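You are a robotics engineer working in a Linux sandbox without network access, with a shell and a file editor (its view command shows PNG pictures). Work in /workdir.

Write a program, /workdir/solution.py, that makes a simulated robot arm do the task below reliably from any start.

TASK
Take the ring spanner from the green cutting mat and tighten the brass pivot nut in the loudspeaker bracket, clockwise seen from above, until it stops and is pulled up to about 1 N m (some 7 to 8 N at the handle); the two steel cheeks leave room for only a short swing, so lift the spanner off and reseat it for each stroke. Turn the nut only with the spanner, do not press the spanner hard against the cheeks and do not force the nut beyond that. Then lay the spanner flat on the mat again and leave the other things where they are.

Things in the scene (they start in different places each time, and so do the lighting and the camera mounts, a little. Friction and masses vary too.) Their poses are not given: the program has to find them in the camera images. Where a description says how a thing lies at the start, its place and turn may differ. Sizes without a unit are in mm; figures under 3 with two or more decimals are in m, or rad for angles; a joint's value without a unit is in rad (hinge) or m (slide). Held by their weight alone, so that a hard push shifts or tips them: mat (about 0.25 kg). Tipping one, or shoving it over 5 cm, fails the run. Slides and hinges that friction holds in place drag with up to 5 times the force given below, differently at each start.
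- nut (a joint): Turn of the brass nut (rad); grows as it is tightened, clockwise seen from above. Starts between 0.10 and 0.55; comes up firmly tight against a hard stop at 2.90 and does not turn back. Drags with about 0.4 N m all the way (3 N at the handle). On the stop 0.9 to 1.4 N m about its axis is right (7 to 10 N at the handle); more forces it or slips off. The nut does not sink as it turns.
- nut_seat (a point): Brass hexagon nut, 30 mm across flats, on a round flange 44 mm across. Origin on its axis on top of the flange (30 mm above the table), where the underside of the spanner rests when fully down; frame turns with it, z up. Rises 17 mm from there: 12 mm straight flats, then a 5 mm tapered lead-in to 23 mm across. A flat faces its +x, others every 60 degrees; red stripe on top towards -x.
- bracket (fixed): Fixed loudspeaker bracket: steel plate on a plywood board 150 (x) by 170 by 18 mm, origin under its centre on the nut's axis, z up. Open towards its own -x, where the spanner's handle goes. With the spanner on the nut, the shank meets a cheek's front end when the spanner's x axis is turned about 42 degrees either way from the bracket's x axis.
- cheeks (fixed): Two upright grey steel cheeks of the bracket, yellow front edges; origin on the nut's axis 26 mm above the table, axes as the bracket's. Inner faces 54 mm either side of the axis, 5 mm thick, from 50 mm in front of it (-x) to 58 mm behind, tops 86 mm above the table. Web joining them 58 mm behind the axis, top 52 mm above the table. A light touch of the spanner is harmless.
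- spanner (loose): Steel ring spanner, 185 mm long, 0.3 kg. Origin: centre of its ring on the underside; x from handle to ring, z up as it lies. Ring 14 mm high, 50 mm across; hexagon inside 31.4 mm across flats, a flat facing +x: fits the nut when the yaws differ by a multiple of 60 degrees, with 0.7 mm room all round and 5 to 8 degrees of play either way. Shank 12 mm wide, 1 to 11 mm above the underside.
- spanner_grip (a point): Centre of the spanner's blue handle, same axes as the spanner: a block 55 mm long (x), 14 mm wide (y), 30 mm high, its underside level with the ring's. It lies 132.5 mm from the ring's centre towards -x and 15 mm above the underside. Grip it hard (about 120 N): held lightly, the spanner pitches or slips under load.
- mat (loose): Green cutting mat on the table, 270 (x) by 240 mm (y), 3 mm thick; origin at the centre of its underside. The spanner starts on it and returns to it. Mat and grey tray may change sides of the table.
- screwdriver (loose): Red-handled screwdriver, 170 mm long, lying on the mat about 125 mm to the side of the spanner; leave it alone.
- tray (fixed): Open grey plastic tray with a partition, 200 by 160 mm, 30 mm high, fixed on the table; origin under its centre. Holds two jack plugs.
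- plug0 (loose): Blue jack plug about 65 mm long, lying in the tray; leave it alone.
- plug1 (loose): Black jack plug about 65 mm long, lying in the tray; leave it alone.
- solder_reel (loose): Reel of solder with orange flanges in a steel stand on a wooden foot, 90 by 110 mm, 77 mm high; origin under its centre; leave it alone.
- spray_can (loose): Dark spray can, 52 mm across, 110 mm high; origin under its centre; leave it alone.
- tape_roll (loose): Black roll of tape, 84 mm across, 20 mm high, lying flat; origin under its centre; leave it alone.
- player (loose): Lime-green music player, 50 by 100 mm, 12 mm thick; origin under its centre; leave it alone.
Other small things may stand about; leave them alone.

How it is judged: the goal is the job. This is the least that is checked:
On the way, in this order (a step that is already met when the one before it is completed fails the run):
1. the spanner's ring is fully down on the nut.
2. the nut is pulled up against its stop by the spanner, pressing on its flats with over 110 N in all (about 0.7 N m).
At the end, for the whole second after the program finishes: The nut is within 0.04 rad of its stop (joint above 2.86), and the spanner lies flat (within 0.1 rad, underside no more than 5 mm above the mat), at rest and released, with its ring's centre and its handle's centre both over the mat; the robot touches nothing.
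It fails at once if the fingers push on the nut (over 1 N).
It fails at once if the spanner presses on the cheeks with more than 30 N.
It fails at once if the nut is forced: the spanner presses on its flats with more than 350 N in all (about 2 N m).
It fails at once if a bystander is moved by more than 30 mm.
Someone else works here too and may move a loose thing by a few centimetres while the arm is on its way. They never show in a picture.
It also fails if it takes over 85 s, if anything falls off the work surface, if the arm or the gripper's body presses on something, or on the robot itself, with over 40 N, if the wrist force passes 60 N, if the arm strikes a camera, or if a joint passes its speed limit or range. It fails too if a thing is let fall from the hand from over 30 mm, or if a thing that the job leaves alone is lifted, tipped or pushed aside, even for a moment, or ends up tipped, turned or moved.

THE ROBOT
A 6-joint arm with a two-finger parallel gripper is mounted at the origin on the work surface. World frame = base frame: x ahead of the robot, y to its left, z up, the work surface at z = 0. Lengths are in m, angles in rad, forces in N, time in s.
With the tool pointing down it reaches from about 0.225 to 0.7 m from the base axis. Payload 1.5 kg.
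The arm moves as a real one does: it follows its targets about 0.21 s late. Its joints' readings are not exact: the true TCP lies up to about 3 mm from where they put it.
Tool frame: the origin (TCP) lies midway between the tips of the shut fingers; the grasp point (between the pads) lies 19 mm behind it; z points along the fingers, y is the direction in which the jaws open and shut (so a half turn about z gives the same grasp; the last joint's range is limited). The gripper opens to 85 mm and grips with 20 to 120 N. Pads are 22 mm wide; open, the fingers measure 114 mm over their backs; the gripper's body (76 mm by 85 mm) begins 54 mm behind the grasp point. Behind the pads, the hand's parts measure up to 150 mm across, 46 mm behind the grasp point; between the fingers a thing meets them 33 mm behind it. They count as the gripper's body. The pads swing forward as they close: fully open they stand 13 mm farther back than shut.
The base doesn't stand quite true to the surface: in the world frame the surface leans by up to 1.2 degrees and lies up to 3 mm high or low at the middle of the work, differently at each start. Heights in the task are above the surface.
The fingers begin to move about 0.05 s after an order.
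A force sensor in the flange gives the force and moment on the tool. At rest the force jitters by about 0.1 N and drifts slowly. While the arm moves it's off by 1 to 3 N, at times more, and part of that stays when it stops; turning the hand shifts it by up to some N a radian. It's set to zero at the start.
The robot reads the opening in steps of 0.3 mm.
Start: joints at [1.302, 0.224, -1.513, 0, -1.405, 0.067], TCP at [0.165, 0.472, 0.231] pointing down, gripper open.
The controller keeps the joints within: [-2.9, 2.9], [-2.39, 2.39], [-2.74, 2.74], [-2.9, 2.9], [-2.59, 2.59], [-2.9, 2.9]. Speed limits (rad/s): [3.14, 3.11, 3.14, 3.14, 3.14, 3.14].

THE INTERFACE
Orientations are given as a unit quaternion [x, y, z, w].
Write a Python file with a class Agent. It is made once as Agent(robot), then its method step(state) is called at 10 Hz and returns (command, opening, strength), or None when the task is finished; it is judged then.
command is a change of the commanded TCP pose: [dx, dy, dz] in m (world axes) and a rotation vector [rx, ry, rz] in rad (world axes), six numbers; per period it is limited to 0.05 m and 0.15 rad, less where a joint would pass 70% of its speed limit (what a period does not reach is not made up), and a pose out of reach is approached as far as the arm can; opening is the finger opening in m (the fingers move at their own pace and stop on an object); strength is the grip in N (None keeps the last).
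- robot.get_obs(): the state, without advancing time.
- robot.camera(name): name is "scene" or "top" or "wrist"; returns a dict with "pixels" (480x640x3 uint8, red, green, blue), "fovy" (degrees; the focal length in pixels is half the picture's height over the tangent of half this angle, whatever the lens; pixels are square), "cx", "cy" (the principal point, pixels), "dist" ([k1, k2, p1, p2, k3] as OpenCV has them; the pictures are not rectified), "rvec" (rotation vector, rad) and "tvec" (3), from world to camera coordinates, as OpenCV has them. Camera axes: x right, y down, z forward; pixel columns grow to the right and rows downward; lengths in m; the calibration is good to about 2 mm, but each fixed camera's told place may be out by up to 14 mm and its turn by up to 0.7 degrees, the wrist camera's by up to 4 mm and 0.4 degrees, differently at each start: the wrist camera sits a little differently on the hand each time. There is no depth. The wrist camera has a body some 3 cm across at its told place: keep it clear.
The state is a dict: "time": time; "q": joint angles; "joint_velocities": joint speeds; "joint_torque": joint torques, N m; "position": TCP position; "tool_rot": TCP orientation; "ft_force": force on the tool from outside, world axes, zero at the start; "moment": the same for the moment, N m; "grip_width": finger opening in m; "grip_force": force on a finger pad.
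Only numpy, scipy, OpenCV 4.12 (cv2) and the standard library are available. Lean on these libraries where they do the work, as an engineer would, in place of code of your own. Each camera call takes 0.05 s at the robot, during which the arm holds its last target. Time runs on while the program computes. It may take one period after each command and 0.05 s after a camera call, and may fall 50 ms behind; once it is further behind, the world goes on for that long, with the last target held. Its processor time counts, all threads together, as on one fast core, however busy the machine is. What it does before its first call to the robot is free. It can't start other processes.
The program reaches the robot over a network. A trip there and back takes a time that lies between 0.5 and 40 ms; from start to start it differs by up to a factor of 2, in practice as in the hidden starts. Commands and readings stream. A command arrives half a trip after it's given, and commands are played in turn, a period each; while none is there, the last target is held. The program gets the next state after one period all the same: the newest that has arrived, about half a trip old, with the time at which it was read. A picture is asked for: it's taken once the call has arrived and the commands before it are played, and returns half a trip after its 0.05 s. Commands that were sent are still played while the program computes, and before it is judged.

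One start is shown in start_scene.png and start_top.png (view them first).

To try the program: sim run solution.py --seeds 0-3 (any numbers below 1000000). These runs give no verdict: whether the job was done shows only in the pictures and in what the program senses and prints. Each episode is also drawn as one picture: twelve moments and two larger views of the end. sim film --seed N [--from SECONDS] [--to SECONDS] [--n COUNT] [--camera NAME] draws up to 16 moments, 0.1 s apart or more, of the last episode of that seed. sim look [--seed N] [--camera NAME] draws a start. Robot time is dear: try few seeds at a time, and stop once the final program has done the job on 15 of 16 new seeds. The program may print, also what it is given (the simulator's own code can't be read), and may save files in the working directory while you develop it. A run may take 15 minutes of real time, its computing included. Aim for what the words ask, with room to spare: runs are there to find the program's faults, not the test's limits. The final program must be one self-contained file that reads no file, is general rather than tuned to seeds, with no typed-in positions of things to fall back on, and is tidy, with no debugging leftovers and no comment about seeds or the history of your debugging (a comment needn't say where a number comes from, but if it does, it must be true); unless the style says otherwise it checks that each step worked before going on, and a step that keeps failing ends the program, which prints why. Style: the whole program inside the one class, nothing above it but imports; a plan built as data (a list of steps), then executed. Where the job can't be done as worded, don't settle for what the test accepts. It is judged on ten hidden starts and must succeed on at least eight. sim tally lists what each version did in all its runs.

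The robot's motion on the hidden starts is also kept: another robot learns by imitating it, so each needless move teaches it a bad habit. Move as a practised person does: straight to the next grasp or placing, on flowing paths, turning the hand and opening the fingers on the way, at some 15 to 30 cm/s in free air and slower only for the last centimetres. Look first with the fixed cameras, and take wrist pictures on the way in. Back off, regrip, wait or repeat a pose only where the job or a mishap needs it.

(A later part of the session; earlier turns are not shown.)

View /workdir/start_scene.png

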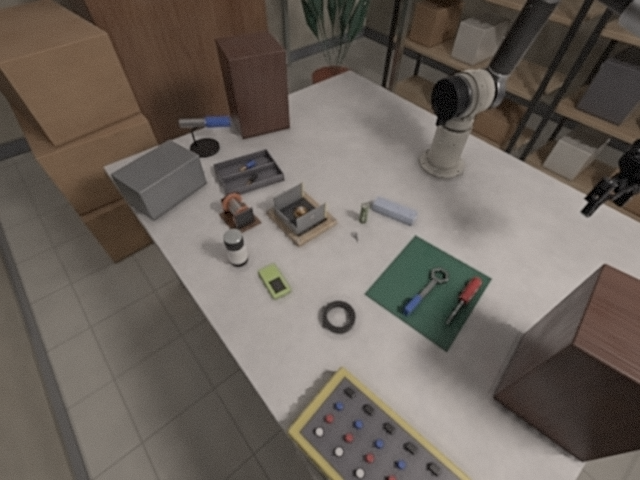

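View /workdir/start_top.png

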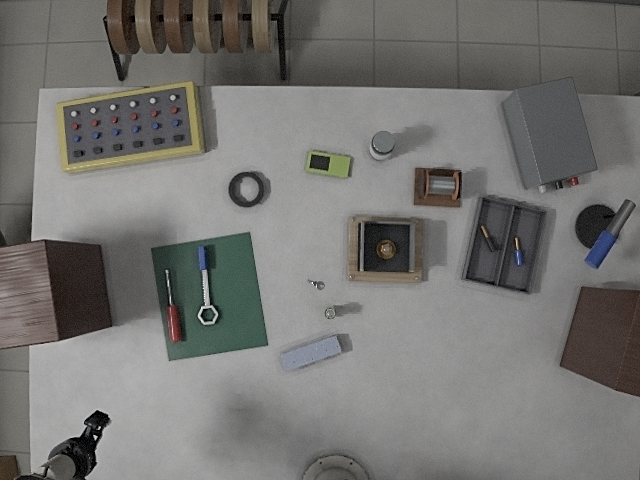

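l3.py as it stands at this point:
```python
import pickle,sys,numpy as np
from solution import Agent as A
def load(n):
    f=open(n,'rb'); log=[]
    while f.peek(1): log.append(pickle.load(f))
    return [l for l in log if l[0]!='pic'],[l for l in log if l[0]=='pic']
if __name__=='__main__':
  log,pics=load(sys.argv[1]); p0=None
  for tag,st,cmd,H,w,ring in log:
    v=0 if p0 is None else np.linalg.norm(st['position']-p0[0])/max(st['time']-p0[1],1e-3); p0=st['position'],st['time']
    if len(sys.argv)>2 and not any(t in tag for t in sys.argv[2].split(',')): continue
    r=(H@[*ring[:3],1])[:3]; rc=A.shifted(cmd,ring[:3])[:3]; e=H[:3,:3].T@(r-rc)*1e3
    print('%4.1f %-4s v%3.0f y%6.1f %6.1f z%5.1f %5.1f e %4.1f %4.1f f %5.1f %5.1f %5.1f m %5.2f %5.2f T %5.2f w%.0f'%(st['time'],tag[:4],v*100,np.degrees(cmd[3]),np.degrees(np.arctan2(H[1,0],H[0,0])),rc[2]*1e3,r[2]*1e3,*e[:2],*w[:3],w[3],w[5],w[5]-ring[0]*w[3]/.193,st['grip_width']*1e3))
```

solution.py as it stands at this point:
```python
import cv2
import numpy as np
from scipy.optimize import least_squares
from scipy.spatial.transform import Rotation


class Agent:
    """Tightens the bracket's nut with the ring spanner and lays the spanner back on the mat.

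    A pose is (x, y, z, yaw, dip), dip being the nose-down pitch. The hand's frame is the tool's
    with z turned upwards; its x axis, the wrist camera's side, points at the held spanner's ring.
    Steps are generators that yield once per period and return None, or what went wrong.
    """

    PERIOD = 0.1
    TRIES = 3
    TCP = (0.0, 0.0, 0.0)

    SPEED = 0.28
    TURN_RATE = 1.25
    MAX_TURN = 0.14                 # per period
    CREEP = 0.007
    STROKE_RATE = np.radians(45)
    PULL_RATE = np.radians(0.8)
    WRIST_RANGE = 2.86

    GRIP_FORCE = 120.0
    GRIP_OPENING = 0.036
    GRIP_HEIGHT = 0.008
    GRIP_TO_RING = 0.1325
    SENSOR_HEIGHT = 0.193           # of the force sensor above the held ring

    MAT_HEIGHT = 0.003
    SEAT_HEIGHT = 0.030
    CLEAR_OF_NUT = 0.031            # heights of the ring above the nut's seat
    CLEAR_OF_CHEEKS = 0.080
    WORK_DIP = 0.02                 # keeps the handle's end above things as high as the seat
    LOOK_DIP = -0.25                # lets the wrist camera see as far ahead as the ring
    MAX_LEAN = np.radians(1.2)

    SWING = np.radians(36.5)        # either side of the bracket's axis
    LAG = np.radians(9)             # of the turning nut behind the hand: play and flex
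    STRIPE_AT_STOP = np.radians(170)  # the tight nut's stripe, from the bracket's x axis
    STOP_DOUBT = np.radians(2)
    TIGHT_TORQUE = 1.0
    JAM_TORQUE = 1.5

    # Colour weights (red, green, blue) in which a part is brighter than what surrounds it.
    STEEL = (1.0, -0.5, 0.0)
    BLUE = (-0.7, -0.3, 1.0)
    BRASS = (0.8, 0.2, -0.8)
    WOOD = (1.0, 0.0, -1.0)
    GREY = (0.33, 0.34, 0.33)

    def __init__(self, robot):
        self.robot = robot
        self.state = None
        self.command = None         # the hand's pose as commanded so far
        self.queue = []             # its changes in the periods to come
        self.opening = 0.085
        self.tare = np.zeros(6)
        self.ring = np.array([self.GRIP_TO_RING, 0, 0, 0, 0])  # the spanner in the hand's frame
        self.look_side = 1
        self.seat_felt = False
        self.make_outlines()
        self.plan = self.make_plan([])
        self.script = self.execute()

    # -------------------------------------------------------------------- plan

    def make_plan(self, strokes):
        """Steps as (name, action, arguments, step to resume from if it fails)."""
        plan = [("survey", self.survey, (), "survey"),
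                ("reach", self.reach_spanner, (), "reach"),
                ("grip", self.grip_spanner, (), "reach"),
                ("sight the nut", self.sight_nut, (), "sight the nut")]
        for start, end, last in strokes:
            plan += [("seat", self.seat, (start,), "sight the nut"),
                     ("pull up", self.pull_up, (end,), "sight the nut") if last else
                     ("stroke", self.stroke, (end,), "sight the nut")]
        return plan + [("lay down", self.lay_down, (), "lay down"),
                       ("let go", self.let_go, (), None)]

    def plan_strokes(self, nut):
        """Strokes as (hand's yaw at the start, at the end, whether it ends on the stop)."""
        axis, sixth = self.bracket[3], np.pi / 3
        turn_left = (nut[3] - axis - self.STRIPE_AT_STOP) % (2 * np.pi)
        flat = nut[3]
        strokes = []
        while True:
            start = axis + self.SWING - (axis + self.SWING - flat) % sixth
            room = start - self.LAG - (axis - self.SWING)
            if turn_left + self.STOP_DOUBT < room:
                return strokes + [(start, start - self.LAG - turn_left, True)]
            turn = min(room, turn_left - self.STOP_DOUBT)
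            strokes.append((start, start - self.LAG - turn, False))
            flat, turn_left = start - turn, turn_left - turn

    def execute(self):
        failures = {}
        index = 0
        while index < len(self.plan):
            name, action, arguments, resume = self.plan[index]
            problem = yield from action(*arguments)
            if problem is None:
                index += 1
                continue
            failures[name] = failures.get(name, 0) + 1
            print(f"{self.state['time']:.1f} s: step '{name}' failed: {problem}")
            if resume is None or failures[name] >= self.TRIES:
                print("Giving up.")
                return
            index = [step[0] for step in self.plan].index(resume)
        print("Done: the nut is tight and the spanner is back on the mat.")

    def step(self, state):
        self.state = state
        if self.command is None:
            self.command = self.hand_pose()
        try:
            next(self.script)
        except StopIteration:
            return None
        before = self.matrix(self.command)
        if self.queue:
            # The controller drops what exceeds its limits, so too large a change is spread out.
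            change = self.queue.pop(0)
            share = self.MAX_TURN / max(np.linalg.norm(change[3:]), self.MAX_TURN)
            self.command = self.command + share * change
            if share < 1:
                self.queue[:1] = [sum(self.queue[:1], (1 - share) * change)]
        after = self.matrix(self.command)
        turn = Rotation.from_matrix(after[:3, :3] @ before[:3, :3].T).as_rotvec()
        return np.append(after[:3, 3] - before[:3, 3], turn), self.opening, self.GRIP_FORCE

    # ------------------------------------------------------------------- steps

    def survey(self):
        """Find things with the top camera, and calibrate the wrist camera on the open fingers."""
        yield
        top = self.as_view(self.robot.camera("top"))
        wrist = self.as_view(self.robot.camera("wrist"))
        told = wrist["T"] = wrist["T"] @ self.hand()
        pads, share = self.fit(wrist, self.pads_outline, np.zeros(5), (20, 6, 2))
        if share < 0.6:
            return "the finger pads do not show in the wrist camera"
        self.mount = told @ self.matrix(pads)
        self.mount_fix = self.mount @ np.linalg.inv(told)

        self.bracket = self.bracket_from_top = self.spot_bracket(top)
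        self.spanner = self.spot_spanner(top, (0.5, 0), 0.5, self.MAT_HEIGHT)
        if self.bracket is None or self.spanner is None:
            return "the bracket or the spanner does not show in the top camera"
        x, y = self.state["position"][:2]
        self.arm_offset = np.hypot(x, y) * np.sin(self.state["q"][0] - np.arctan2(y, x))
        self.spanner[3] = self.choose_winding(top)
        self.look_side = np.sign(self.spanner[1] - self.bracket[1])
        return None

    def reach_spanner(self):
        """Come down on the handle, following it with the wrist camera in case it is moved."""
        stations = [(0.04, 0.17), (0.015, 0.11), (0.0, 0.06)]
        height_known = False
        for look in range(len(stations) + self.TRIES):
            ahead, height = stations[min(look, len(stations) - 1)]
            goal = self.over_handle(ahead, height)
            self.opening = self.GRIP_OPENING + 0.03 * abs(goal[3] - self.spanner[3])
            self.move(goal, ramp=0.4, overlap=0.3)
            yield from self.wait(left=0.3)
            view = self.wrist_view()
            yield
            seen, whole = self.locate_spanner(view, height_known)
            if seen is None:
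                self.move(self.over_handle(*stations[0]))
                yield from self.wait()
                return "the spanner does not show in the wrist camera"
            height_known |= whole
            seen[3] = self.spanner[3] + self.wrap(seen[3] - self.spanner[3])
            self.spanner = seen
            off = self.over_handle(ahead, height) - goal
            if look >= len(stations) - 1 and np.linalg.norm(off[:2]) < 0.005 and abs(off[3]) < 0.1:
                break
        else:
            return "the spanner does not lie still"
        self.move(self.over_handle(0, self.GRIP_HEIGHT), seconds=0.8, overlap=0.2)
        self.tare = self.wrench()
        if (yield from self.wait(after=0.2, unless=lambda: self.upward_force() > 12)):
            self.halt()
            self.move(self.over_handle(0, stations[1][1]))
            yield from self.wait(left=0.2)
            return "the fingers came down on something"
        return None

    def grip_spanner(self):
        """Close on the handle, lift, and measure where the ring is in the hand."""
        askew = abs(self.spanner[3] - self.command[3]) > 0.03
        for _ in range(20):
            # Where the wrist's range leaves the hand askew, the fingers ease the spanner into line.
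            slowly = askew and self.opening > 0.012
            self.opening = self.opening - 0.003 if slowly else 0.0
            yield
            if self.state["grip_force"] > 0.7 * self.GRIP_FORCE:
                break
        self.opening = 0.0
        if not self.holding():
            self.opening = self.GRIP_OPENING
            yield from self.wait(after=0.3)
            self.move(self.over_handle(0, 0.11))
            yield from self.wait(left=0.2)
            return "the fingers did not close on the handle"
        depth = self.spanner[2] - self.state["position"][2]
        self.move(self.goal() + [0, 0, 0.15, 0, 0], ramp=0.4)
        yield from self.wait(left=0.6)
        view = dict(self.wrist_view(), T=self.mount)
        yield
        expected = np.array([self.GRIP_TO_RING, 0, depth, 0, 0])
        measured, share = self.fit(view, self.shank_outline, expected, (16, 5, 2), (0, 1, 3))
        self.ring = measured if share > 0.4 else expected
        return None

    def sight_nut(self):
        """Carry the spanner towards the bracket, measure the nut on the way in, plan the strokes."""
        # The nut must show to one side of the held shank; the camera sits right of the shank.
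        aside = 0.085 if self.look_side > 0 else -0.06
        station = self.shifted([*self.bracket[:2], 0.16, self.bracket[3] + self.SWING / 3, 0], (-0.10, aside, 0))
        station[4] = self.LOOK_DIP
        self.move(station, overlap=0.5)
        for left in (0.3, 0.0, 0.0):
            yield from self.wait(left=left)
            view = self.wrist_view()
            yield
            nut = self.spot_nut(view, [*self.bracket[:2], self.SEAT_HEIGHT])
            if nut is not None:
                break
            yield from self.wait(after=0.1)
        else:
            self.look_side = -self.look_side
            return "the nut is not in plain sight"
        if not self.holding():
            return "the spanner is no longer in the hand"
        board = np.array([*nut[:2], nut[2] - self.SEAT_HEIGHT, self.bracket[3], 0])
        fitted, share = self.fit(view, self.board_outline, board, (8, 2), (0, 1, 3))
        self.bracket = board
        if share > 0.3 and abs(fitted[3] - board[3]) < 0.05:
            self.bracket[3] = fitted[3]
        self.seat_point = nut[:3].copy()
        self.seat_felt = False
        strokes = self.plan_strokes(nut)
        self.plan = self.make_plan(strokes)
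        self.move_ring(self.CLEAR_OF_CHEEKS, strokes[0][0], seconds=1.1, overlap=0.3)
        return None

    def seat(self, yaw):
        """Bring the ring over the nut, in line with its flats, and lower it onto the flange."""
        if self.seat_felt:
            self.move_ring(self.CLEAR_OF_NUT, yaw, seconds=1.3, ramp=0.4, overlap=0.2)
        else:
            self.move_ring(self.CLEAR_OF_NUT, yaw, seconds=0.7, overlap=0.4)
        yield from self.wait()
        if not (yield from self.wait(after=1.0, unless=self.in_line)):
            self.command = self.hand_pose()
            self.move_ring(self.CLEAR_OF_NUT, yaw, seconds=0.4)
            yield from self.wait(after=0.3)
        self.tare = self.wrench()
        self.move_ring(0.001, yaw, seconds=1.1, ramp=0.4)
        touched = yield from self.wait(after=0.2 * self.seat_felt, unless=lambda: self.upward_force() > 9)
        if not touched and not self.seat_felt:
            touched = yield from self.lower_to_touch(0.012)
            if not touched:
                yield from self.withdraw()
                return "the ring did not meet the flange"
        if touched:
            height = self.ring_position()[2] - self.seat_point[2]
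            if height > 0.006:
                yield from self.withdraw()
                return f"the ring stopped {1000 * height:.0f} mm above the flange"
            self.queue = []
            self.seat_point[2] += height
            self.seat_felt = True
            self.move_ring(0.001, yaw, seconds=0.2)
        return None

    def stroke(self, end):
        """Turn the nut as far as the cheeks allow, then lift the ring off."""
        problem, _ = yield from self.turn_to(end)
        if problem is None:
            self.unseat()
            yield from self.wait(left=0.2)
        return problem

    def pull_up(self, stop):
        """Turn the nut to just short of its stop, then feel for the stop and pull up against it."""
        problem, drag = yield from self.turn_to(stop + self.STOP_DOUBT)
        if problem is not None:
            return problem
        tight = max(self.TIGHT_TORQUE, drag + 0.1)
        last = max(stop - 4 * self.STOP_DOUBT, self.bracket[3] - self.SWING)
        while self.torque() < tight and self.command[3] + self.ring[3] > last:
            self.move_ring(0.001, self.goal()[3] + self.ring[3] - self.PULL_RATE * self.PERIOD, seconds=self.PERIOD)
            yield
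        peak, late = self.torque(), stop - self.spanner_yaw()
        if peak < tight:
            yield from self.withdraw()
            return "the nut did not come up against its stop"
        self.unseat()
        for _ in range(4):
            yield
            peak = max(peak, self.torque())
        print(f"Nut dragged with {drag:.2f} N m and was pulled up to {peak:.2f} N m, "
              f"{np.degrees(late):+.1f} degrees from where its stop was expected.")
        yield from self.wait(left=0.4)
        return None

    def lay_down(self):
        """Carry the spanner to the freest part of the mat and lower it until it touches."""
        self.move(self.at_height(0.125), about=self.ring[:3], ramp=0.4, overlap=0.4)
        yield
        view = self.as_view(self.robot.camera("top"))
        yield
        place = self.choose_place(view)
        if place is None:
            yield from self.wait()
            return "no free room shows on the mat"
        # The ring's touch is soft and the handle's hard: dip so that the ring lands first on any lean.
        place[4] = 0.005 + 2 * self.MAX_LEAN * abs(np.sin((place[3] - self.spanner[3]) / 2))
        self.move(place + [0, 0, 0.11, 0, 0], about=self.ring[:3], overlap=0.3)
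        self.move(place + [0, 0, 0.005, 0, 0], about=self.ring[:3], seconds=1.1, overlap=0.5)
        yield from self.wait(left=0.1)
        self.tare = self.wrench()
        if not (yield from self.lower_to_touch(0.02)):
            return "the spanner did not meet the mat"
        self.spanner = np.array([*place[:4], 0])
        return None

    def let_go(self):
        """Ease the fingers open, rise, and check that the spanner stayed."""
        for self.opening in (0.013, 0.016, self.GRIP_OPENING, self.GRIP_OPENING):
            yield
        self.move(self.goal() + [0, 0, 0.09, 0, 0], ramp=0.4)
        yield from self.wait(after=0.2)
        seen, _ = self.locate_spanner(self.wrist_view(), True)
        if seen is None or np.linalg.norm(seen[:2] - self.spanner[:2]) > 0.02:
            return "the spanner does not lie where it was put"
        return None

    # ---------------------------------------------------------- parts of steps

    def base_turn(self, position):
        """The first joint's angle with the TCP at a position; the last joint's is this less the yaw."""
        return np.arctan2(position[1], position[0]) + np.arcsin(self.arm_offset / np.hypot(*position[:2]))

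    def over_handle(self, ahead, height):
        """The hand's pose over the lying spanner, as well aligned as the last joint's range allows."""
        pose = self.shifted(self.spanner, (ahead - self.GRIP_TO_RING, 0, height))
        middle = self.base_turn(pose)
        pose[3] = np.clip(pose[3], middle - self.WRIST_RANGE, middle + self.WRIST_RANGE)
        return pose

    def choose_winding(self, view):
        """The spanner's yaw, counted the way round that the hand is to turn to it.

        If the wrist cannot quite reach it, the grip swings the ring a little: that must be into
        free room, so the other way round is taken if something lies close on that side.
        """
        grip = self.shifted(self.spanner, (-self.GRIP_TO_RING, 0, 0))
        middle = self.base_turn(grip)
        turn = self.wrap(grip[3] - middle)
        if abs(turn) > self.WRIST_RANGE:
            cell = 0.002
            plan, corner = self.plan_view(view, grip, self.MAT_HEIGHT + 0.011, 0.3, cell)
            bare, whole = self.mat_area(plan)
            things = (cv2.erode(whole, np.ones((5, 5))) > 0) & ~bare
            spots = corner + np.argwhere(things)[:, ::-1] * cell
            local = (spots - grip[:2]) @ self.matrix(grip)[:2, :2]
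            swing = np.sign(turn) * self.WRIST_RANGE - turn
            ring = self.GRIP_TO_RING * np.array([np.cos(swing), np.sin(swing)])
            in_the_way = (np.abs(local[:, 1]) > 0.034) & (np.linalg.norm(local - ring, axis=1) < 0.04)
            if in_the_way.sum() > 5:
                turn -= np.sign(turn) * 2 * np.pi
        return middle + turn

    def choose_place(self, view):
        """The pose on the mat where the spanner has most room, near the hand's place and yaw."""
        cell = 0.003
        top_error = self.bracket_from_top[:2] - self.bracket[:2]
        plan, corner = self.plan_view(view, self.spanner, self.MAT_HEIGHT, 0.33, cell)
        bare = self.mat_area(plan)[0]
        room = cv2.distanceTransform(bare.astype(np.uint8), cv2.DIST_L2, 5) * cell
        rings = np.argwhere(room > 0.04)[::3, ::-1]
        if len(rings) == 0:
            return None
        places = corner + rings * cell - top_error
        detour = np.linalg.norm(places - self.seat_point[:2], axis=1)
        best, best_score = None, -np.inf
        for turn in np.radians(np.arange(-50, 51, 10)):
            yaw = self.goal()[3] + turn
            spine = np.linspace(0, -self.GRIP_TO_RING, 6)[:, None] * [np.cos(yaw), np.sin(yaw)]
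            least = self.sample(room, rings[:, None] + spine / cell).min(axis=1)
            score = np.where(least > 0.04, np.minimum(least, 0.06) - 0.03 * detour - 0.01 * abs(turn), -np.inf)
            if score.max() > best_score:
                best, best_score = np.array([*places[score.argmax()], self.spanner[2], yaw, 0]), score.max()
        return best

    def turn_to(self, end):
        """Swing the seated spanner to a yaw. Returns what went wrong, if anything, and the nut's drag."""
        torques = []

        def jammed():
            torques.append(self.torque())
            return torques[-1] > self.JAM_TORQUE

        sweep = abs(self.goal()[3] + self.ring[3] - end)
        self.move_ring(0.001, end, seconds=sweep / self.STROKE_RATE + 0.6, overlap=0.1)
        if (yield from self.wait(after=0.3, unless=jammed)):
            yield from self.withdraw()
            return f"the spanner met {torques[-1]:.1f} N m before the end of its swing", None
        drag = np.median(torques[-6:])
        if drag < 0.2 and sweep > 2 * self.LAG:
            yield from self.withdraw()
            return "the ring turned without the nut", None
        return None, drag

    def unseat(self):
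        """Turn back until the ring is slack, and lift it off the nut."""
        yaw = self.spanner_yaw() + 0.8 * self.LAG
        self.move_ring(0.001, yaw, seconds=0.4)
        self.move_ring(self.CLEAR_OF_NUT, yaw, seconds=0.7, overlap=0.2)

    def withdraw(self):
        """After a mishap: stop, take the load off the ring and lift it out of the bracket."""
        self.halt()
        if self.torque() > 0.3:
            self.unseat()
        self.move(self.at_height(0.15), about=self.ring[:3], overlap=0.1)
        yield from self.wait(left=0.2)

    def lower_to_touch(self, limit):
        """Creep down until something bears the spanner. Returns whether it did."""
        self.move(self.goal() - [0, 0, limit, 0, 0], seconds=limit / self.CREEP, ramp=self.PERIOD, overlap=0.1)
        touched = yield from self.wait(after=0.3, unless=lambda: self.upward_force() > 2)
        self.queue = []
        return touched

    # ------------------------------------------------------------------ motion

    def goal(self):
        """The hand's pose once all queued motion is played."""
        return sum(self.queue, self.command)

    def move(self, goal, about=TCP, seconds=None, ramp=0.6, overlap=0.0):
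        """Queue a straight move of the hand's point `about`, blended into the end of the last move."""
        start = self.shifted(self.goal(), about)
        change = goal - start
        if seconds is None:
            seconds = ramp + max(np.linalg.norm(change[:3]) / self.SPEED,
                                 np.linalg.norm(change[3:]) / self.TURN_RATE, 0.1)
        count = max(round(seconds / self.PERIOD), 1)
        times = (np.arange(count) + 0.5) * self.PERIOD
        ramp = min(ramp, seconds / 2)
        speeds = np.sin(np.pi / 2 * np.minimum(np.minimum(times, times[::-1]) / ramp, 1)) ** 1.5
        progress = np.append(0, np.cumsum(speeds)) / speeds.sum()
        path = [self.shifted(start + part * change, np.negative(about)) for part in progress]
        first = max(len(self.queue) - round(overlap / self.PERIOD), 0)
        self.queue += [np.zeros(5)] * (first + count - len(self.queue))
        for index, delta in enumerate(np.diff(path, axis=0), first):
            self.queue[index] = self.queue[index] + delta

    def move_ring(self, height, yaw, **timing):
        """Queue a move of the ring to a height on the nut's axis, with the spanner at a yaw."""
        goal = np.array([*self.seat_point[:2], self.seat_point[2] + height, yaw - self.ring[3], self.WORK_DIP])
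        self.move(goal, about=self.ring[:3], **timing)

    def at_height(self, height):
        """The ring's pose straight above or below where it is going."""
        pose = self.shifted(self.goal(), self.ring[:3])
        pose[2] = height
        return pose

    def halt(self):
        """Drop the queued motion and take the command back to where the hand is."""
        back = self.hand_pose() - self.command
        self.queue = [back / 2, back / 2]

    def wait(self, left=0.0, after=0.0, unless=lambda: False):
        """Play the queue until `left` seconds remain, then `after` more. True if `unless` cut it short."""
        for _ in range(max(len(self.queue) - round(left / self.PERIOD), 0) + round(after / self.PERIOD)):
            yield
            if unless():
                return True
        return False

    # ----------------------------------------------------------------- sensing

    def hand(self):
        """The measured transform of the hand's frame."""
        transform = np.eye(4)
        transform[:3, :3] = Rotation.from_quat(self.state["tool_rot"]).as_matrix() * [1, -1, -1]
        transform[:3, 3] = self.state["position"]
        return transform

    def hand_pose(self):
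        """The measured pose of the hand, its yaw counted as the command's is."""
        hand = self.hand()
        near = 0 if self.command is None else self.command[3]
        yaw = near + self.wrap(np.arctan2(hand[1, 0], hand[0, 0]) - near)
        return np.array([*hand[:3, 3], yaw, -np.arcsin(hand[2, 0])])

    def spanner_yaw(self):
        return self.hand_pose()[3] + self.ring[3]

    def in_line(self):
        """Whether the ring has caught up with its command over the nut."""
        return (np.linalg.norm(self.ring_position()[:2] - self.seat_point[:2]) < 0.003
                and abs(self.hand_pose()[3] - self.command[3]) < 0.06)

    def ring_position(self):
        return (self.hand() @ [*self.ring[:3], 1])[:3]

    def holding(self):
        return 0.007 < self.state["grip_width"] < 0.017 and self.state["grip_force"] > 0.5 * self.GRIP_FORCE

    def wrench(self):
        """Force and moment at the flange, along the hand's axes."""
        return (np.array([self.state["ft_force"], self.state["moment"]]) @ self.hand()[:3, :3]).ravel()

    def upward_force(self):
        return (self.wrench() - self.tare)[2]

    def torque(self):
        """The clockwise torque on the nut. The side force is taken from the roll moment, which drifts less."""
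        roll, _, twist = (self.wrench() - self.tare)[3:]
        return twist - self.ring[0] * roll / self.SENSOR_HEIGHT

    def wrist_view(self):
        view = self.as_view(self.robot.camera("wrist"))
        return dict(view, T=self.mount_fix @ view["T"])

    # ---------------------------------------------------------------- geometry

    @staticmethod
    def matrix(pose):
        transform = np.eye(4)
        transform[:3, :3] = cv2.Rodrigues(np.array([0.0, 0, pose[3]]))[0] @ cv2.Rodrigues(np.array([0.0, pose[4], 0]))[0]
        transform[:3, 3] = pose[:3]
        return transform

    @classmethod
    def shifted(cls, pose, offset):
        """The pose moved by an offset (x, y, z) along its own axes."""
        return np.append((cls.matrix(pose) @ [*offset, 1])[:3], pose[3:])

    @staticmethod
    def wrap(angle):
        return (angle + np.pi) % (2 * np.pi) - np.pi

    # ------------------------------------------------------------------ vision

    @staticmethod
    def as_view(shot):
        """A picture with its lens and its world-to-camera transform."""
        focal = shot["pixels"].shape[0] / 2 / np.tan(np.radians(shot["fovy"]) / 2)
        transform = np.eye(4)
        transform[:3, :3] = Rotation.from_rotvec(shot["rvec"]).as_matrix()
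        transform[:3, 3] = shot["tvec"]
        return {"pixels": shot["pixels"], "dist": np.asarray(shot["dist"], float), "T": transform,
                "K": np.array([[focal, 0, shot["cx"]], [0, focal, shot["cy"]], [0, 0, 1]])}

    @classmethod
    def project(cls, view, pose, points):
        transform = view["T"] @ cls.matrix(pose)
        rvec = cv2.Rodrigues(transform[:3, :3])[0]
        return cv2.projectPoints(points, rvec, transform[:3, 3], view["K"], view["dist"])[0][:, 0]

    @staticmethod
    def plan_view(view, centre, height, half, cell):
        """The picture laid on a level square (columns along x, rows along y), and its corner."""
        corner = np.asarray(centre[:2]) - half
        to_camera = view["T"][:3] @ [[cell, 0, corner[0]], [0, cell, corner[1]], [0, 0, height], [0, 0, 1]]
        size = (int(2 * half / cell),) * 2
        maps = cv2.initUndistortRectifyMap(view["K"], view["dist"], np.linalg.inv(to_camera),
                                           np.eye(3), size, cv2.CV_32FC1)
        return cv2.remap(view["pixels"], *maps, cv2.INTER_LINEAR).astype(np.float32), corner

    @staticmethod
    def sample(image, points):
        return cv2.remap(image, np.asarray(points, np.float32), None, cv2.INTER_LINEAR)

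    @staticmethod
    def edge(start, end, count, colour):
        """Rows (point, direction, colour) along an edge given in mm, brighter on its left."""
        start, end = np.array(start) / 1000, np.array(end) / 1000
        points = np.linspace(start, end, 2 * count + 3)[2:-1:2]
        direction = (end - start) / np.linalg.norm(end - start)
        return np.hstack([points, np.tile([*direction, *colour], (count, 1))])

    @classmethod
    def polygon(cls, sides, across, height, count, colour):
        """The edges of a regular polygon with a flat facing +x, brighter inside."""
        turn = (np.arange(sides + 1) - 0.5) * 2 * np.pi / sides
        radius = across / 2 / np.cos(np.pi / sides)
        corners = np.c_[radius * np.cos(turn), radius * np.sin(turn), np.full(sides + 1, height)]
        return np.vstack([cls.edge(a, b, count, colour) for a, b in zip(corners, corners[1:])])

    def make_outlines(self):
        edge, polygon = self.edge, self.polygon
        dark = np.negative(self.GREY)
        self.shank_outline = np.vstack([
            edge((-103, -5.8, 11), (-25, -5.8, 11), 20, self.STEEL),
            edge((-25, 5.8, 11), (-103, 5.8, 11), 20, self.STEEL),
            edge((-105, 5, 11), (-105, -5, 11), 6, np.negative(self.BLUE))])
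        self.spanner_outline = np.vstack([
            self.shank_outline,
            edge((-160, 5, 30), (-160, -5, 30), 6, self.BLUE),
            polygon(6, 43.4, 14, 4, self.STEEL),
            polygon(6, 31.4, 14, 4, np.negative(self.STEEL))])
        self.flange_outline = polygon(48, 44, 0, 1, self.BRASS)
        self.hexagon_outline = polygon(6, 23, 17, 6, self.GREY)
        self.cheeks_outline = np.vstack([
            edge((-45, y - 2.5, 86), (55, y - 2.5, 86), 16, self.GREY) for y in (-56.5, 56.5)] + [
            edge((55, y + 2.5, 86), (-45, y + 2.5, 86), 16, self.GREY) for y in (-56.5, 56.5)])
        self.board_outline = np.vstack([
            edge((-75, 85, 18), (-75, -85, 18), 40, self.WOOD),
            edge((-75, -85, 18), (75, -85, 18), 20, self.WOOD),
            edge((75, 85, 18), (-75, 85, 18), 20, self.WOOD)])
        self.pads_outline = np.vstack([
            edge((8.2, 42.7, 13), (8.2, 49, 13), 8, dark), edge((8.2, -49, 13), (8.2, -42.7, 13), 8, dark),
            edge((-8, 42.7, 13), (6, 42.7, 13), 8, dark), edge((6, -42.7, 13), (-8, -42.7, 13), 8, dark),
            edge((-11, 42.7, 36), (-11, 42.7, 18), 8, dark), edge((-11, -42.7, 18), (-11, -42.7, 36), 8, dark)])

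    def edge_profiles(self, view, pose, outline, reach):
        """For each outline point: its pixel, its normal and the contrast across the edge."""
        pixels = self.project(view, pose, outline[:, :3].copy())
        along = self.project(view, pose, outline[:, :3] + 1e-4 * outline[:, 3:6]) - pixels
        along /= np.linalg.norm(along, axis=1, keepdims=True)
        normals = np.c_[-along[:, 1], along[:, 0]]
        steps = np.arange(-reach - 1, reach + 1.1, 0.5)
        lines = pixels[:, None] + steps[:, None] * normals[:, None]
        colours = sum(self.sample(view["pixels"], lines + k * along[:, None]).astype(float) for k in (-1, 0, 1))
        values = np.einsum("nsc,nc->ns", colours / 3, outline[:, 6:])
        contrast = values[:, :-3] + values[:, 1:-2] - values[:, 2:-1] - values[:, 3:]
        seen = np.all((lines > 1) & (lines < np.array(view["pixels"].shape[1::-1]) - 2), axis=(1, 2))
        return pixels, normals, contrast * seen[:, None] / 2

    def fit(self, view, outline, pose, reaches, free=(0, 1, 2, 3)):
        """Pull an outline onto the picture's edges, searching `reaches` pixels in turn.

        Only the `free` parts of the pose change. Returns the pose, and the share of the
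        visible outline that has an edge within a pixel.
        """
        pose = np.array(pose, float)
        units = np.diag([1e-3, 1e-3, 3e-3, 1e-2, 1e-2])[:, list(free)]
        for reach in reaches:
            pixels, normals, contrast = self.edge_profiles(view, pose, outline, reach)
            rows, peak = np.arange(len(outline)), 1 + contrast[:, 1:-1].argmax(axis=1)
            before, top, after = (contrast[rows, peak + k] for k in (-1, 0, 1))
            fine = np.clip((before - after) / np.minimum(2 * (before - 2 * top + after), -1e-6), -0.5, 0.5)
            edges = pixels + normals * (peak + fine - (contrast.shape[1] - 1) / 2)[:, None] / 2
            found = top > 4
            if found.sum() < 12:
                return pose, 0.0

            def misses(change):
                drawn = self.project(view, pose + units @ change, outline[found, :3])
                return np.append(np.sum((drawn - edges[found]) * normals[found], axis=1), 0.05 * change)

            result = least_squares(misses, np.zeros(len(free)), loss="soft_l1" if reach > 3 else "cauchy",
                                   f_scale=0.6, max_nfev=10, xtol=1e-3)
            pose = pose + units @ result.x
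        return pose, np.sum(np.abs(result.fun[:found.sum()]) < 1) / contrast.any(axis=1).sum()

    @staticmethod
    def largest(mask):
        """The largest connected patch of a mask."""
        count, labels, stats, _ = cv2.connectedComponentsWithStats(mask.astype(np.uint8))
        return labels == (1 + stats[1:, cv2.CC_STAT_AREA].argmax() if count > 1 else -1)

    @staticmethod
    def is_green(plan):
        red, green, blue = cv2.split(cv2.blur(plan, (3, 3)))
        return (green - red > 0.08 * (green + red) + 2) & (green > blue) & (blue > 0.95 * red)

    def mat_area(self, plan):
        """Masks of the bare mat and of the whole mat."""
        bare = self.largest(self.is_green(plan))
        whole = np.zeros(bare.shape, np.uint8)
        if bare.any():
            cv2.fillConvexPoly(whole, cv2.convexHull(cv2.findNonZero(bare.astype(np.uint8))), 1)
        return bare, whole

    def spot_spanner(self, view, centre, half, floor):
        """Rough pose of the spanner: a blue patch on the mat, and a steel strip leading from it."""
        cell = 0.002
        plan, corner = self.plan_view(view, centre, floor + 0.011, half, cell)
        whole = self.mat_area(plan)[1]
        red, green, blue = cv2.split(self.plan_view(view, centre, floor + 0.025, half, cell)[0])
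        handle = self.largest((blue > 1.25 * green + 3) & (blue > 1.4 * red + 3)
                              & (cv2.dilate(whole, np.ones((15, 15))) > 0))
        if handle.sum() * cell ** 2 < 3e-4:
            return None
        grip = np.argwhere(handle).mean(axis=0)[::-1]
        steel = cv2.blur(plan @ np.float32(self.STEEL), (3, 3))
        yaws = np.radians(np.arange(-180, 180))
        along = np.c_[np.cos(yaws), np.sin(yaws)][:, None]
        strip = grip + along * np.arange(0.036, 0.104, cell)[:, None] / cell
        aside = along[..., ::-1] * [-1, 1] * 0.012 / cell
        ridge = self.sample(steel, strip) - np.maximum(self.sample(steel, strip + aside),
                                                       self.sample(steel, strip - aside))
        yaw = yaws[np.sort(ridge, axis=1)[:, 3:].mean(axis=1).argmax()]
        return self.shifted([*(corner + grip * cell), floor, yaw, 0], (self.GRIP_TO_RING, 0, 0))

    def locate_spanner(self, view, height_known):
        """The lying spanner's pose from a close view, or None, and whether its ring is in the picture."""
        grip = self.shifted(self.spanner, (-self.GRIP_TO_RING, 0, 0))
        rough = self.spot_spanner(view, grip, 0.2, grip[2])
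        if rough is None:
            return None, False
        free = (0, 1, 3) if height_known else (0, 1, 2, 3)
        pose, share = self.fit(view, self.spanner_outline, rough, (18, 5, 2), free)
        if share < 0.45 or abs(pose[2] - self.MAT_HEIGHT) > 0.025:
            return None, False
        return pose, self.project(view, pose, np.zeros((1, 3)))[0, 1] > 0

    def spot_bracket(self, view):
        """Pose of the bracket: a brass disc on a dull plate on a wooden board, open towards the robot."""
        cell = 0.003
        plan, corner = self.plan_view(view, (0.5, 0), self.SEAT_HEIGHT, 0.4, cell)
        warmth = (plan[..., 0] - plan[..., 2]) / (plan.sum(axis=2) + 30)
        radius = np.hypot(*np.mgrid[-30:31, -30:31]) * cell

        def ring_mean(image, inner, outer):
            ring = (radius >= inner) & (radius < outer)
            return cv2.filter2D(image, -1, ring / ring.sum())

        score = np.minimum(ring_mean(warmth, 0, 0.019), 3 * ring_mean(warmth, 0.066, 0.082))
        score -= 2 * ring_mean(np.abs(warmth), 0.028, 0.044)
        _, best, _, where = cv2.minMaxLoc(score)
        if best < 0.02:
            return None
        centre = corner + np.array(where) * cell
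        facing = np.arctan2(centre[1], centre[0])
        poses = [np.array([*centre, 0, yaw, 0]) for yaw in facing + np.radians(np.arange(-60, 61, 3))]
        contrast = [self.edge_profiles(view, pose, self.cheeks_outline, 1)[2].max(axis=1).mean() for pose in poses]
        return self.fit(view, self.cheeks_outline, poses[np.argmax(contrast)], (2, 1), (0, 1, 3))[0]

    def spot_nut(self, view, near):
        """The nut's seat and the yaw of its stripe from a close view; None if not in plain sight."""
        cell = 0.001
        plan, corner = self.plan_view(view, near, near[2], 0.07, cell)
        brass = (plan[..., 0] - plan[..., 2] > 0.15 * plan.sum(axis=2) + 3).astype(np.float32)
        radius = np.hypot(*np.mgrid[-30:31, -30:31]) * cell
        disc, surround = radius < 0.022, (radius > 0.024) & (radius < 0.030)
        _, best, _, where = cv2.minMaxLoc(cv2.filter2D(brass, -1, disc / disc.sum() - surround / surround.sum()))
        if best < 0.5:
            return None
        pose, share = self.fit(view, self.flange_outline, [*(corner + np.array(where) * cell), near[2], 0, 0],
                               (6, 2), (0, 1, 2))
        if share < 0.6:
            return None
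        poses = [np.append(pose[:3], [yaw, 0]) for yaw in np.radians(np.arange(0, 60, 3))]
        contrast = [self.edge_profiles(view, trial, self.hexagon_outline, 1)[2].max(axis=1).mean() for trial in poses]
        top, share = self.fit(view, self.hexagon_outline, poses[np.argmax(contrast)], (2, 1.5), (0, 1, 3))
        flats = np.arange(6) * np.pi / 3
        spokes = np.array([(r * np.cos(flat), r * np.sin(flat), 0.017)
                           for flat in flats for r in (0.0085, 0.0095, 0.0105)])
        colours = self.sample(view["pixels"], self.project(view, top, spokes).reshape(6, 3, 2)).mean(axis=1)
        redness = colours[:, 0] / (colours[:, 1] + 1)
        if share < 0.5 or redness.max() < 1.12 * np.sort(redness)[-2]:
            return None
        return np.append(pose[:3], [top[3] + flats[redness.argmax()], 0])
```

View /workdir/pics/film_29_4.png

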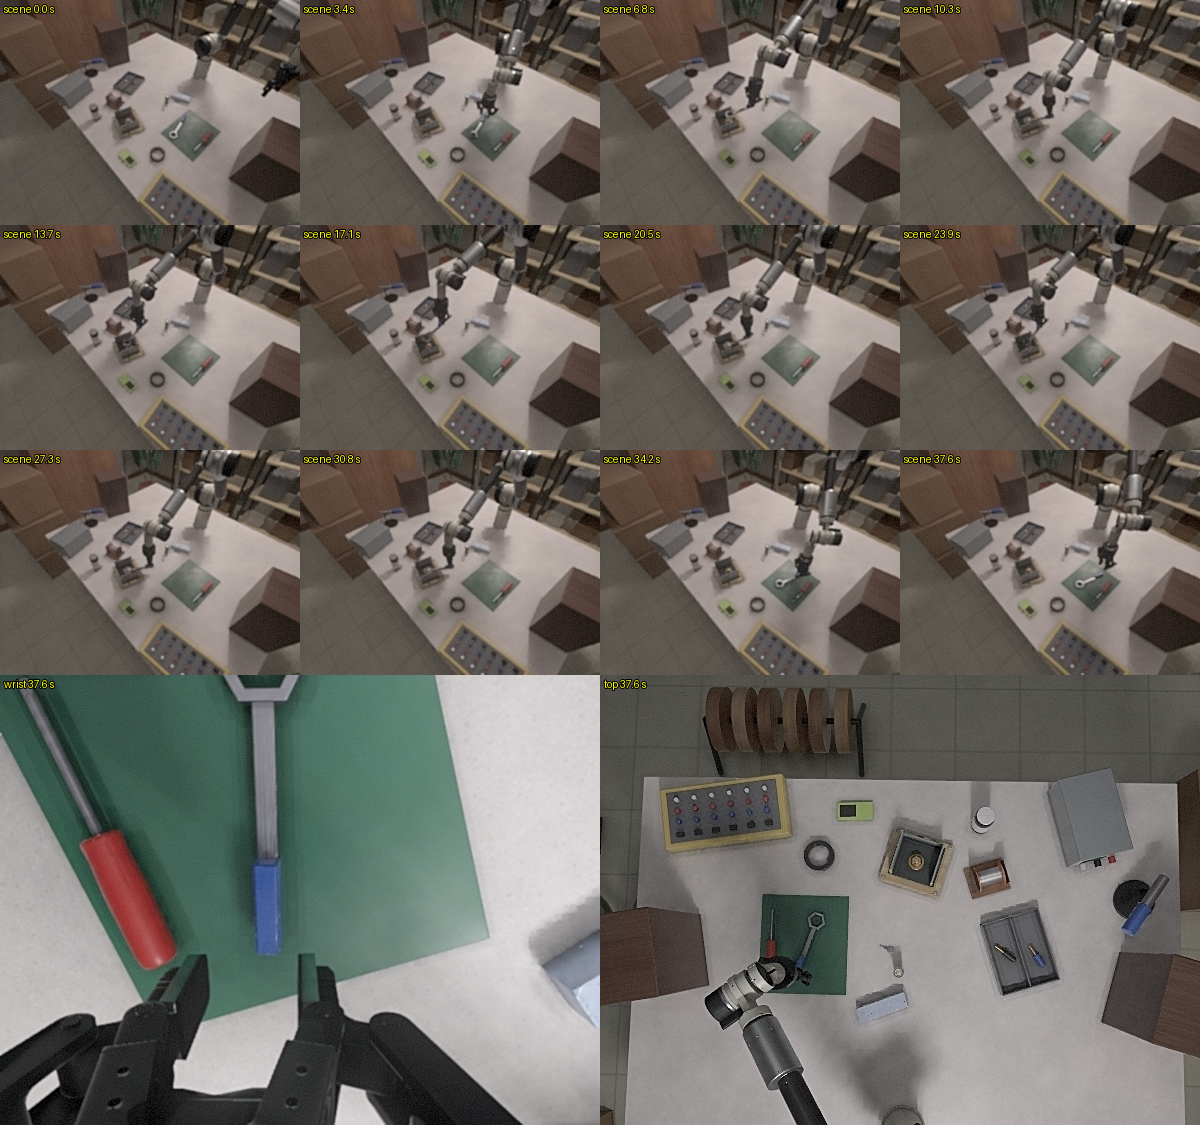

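```bash
cd /workdir; python3 - <<'E'
s=open('solution.py').read()
def rep(a,b,n=1):
    global s
    assert s.count(a)==n,(a,s.count(a))
    s=s.replace(a,b)
i=s.index("        self.tare = self.wrench()\n        self.move_ring(0.001, yaw, seconds=1.1"); j=s.index("    def stroke(")
s=s[:i]+'''        problem = yield from self.lower_ring(yaw)
        if problem is not None:
            yield from self.withdraw()
        return problem

'''+s[j:]
rep("    def turn_to(",'''    def lower_ring(self, yaw):
        """Lower the ring over the nut, giving way sideways to the lead-in. Returns what went wrong.

        The first time, the flange is felt for; after that its height is known.
        """
        height, speed, unloaded = self.CLEAR_OF_NUT, 0.0, [self.wrench()]
        for _ in range(50):
            above = self.ring_position()[2] - self.seat_point[2]
            if above > 0.021:
                unloaded.append(self.wrench())
            self.tare = np.mean(unloaded[-6:], axis=0)
            force = self.ring_force()
            if above < 0.006 and force[2] > 3 and not self.seat_felt:
                self.seat_point[2] += above
                self.seat_felt = True
                self.move_ring(self.WORK_HEIGHT, yaw, seconds=0.2)
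                return None
            if above < self.WORK_HEIGHT + 0.002 and self.seat_felt:
                return None
            if above < -0.012 or force[2] > 20:
                break
            if above > 0.006:
                give = np.sign(force[:2]) * np.clip(np.abs(force[:2]) - 2, 0, 8) * self.GIVE
                self.seat_point[:2] += self.hand()[:2, :2] @ give
            limit = np.interp(height, (0.002, 0.007, 0.019, 0.025), (self.CREEP, 0.022, 0.022, 0.04))
            speed = min(speed + 0.015, limit * np.clip((7 - force[2]) / 4, -1, 1))
            height = max(height - speed * self.PERIOD, self.WORK_HEIGHT if self.seat_felt else -np.inf)
            self.move_ring(height, yaw, seconds=self.PERIOD)
            yield
        return f"the ring did not settle on the flange ({1000 * above:+.0f} mm, {force[2]:.0f} N)"

    def turn_to(''')
rep("self.move_ring(0.001,","self.move_ring(self.WORK_HEIGHT,",3)
rep("    CLEAR_OF_NUT = 0.031            # heights of the ring above the nut's seat\n","    WORK_HEIGHT = 0.0015            # heights of the ring above the nut's seat\n    CLEAR_OF_NUT = 0.031\n")
rep("    WRIST_RANGE =","    GIVE = np.array([6e-5, 1.2e-4])  # m per N and period, along and across the spanner\n    WRIST_RANGE =")
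i=s.index("    def upward_force("); j=s.index("    def wrist_view(")
s=s[:i]+'''    def ring_force(self):
        """The force on the ring. Its side part is taken from the roll moment, which drifts less."""
        load = self.wrench() - self.tare
        return np.array([load[0], load[3] / self.SENSOR_HEIGHT, load[2]])

    def torque(self):
        """The clockwise torque on the nut."""
        return (self.wrench() - self.tare)[5] - self.ring[0] * self.ring_force()[1]

'''+s[j:]
rep("self.upward_force() > 12","self.ring_force()[2] > 12")
i=s.index("    def lower_to_touch("); j=s.index("    # ------------------------------------------------------------------ motion")
s=s[:i]+s[j:]
rep('''        yield from self.wait(left=0.1)
        self.tare = self.wrench()
        if not (yield from self.lower_to_touch(0.02)):
            return "the spanner did not meet the mat"
''','''        yield from self.wait(left=0.4)
        unloaded = []
        for _ in range(4):
            unloaded.append(self.wrench())
            yield
        self.tare = np.mean(unloaded, axis=0)
        self.move(self.goal() - [0, 0, 0.02, 0, 0], seconds=0.02 / self.CREEP, ramp=self.PERIOD)
        if not (yield from self.wait(after=0.3, unless=lambda: self.ring_force()[2] > 2.5)):
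            return "the spanner did not meet the mat"
        self.queue = []
''')
rep("LAG = np.radians(9) ","LAG = np.radians(9.5)")
rep("np.radians(170) ","np.radians(169.5)")
rep("PULL_RATE = np.radians(0.8)","PULL_RATE = np.radians(1.0)")
rep("0.8 * self.LAG","0.75 * self.LAG")
open('solution.py','w').write(s)
E
cat > summ.py <<'E'
import sys,itertools,numpy as np
from l3 import load
for n in sys.argv[1:]:
    log,pics=load(n); print(n, 'q6max %.2f'%max(abs(l[1]['q'][5]) for l in log))
    for tag,g in itertools.groupby(log,lambda l:l[0]):
        g=list(g); t=g[-1][1]['time']-g[0][1]['time']+.1; W=np.array([l[4] for l in g]); z=np.array([(l[3]@[*l[5][:3],1])[2] for l in g])*1e3; T=W[:,5]-.132*W[:,3]/.193
        if tag=='seat':
            k=z<z[-1]+19; k[:len(z)-np.argmin(k[::-1])]=False; i=np.where(k)[0][W[k,2].argmax()]
            print('  seat %.1fs fz %.1f at +%.0f  fx %.1f..%.1f fy %.1f..%.1f end z %.1f'%(t,W[i,2],z[i]-z[-1],W[k,0].min(),W[k,0].max(),W[k,3].min()/.193,W[k,3].max()/.193,z[-1]),end=' |')
        elif tag in('stroke','pull up'): print('  %s %.1fs Tmax %.2f fx %.0f..%.0f fz %.0f..%.0f mz %.1f'%(tag,t,T.max(),W[:,0].min(),W[:,0].max(),W[:,2].min(),W[:,2].max(),W[:,5].max()))
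        elif tag=='let go': print('  let go fz %.1f'%W[:4,2].max())
E
cat solution.py dev_tail.py > dev.py; rm ex/g_*; sim run dev.py --seeds 4-7; python3 summ.py ex/g_*
```

```text
seed 4: ran (33.42 s)
  peaks (forces smoothed over 0.04 s; joint_speed as a share of its limit): {'wrist_N': 20.93, 'joint_speed': 0.42}
  printed:
    ex/g_702_-22.pkl
    2.0 spanner [572.6 225.2   3.   12.    0. ] -> [578.1 220.5   4.9  13.1   0. ] False z 0.182
    2.5 spanner [578.1 220.5   4.9  13.1   0. ] -> [577.6 220.5   4.7  12.9   0. ] True z 0.155
    2.9 spanner [577.6 220.5   4.7  12.9   0. ] -> [577.6 220.7   4.7  12.9   0. ] True z 0.100
    6.3 strokes [  6.3 -36.5  33.  -36.5  33.  -20. ] bracket yaw -16.6 top -17.5 seat [711.9 -26.4  31.2] ring [131.5  -0.5  -9.2  -0.3   0. ]
    Nut dragged with 0.83 N m and was pulled up to 1.02 N m, -0.3 degrees from where its stop was expected.
    32.1 spanner [553.5 246.4   4.7 -18.9   0. ] -> [550.8 248.    4.7 -19.1   0. ] False z 0.099
    Done: the nut is tight and the spanner is back on the mat.
seed 5: ran (38.98 s)
  peaks (forces smoothed over 0.04 s; joint_speed as a share of its limit): {'wrist_N': 14.89, 'joint_speed': 0.45}
  printed:
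    ex/g_537_61.pkl
    4.3 spanner [ 413.1 -349.6    3.  -206.     0. ] -> [ 417.3 -356.8   -6.2  153.2    0. ] True z 0.180
    4.8 spanner [ 417.3 -356.8   -6.2 -206.8    0. ] -> [ 416.6 -356.7   -6.2  153.1    0. ] True z 0.142
    5.3 spanner [ 416.6 -356.7   -6.2 -206.9    0. ] -> [ 416.7 -356.7   -6.2  153.1    0. ] True z 0.088
    11.0 strokes [ 22.8 -36.5  33.  -36.5  33.  -20. ] bracket yaw -8.4 top -9.3 seat [537.1  58.2  30.5] ring [130.8  -0.9  -8.9  -0.4   0. ]
    Nut dragged with 0.92 N m and was pulled up to 1.07 N m, -0.0 degrees from where its stop was expected.
    37.6 spanner [ 556.9 -399.    -6.2  -20.8    0. ] -> [ 552.7 -397.9   -6.2  -21.8    0. ] False z 0.091
    Done: the nut is tight and the spanner is back on the mat.
seed 6: ran (36.1 s)
  peaks (forces smoothed over 0.04 s; joint_speed as a share of its limit): {'wrist_N': 18.74, 'joint_speed': 0.43}
  printed:
    ex/g_673_11.pkl
    3.6 spanner [ 435.9 -414.8    3.  -125.     0. ] -> [ 439.9 -403.6  -11.6 -125.6    0. ] False z 0.180
    4.2 spanner [ 439.9 -403.6  -11.6 -125.6    0. ] -> [ 434.4 -406.9    4.6 -125.5    0. ] True z 0.141
    4.5 spanner [ 434.4 -406.9    4.6 -125.5    0. ] -> [ 434.5 -406.8    4.6 -125.4    0. ] True z 0.096
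    8.7 strokes [ 23.7 -36.5  33.  -36.5  33.  -20. ] bracket yaw -5.1 top -4.7 seat [673.5  14.2  32.5] ring [132.   -0.9  -9.3  -0.3   0. ]
    Nut dragged with 1.20 N m and was pulled up to 1.42 N m, -0.2 degrees from where its stop was expected.
    34.7 spanner [ 534.  -359.3    4.6   -7.4    0. ] -> [ 529.4 -358.7    4.6   -8.     0. ] False z 0.100
    Done: the nut is tight and the spanner is back on the mat.
seed 7: ran (33.82 s)
  peaks (forces smoothed over 0.04 s; joint_speed as a share of its limit): {'wrist_N': 20.02, 'joint_speed': 0.44}
  printed:
    ex/g_637_-51.pkl
    2.0 spanner [442.3 276.9   3.  131.    0. ] -> None False z 0.183
    2.9 s: step 'reach' failed: the spanner does not show in the wrist camera
    3.2 spanner [442.3 276.9   3.  131.    0. ] -> [442.7 276.5   5.6 131.7   0. ] True z 0.174
    3.7 spanner [442.7 276.5   5.6 131.7   0. ] -> [442.7 276.5   5.6 131.7   0. ] True z 0.156
    4.2 spanner [442.7 276.5   5.6 131.7   0. ] -> [442.2 276.9   5.6 131.7   0. ] True z 0.099
    8.2 strokes [ 15.7 -36.5  33.  -36.5  33.  -20. ] bracket yaw -10.9 top -10.7 seat [633.9 -50.8  32.1] ring [133.   -1.1  -9.3  -0.7   0. ]
    Nut dragged with 0.90 N m and was pulled up to 1.10 N m, -1.0 degrees from where its stop was expected.
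    32.5 spanner [541.2 218.    5.6 -22.1   0. ] -> [542.1 218.4   5.6 -22.5   0. ] False z 0.105
    Done: the nut is tight and the spanner is back on the mat.
seed 4 drawn, picture: /workdir/pics/film_33_4.png
seed 5 drawn, picture: /workdir/pics/film_33_5.png
seed 6 drawn, picture: /workdir/pics/film_33_6.png
seed 7 drawn, picture: /workdir/pics/film_33_7.png
4 run
ex/g_537_61.pkl q6max 2.86
  seat 3.9s fz 2.5 at +0  fx -0.1..1.7 fy -0.3..1.3 end z 27.7 |  stroke 3.0s Tmax 0.99 fx -2..15 fz -5..6 mz 1.2
  seat 2.9s fz 0.2 at +0  fx -0.5..0.3 fy -0.2..0.3 end z 31.1 |  stroke 3.1s Tmax 0.98 fx -11..8 fz -3..6 mz 1.6
  seat 2.9s fz 0.2 at +16  fx -0.0..0.8 fy -0.1..0.2 end z 31.1 |  pull up 5.1s Tmax 1.07 fx -5..8 fz -0..6 mz 1.6
  let go fz 3.3
ex/g_637_-51.pkl q6max 1.92
  seat 3.9s fz 2.2 at +0  fx -1.0..1.1 fy -0.2..0.1 end z 29.4 |  stroke 2.9s Tmax 0.95 fx -8..6 fz -2..6 mz 1.4
  seat 2.9s fz 2.5 at +8  fx -1.8..0.4 fy -0.4..0.1 end z 32.7 |  stroke 3.1s Tmax 0.96 fx -9..4 fz -1..7 mz 1.3
  seat 2.9s fz 1.2 at +8  fx -2.0..0.5 fy -0.4..0.0 end z 32.7 |  pull up 3.7s Tmax 1.09 fx -5..3 fz -4..6 mz 1.3
  let go fz 4.0
ex/g_673_11.pkl q6max 1.72
  seat 4.0s fz 1.7 at +0  fx -0.3..5.1 fy -0.2..0.0 end z 29.2 |  stroke 3.0s Tmax 1.23 fx -0..19 fz -5..6 mz 1.5
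  seat 2.9s fz 1.0 at +3  fx -0.2..2.1 fy -0.2..0.1 end z 32.9 |  stroke 3.1s Tmax 1.37 fx -6..11 fz -2..8 mz 1.8
  seat 2.9s fz 0.5 at +6  fx -0.0..2.5 fy -0.4..0.1 end z 32.9 |  pull up 4.5s Tmax 1.42 fx 2..12 fz -3..6 mz 1.8
  let go fz 4.3
ex/g_702_-22.pkl q6max 1.08
  seat 3.3s fz 2.6 at +10  fx -4.3..0.0 fy -0.5..-0.1 end z 32.2 |  stroke 2.7s Tmax 0.92 fx -16..-1 fz -1..8 mz 1.2
  seat 3.9s fz 15.6 at +3  fx -11.2..2.5 fy -0.3..2.0 end z 36.3 |  stroke 3.1s Tmax 0.87 fx -12..6 fz -2..6 mz 1.4
  seat 2.9s fz 0.6 at +8  fx 0.2..1.1 fy -0.0..0.1 end z 35.4 |  pull up 4.8s Tmax 1.01 fx -8..6 fz -2..4 mz 1.5
  let go fz 4.8
```

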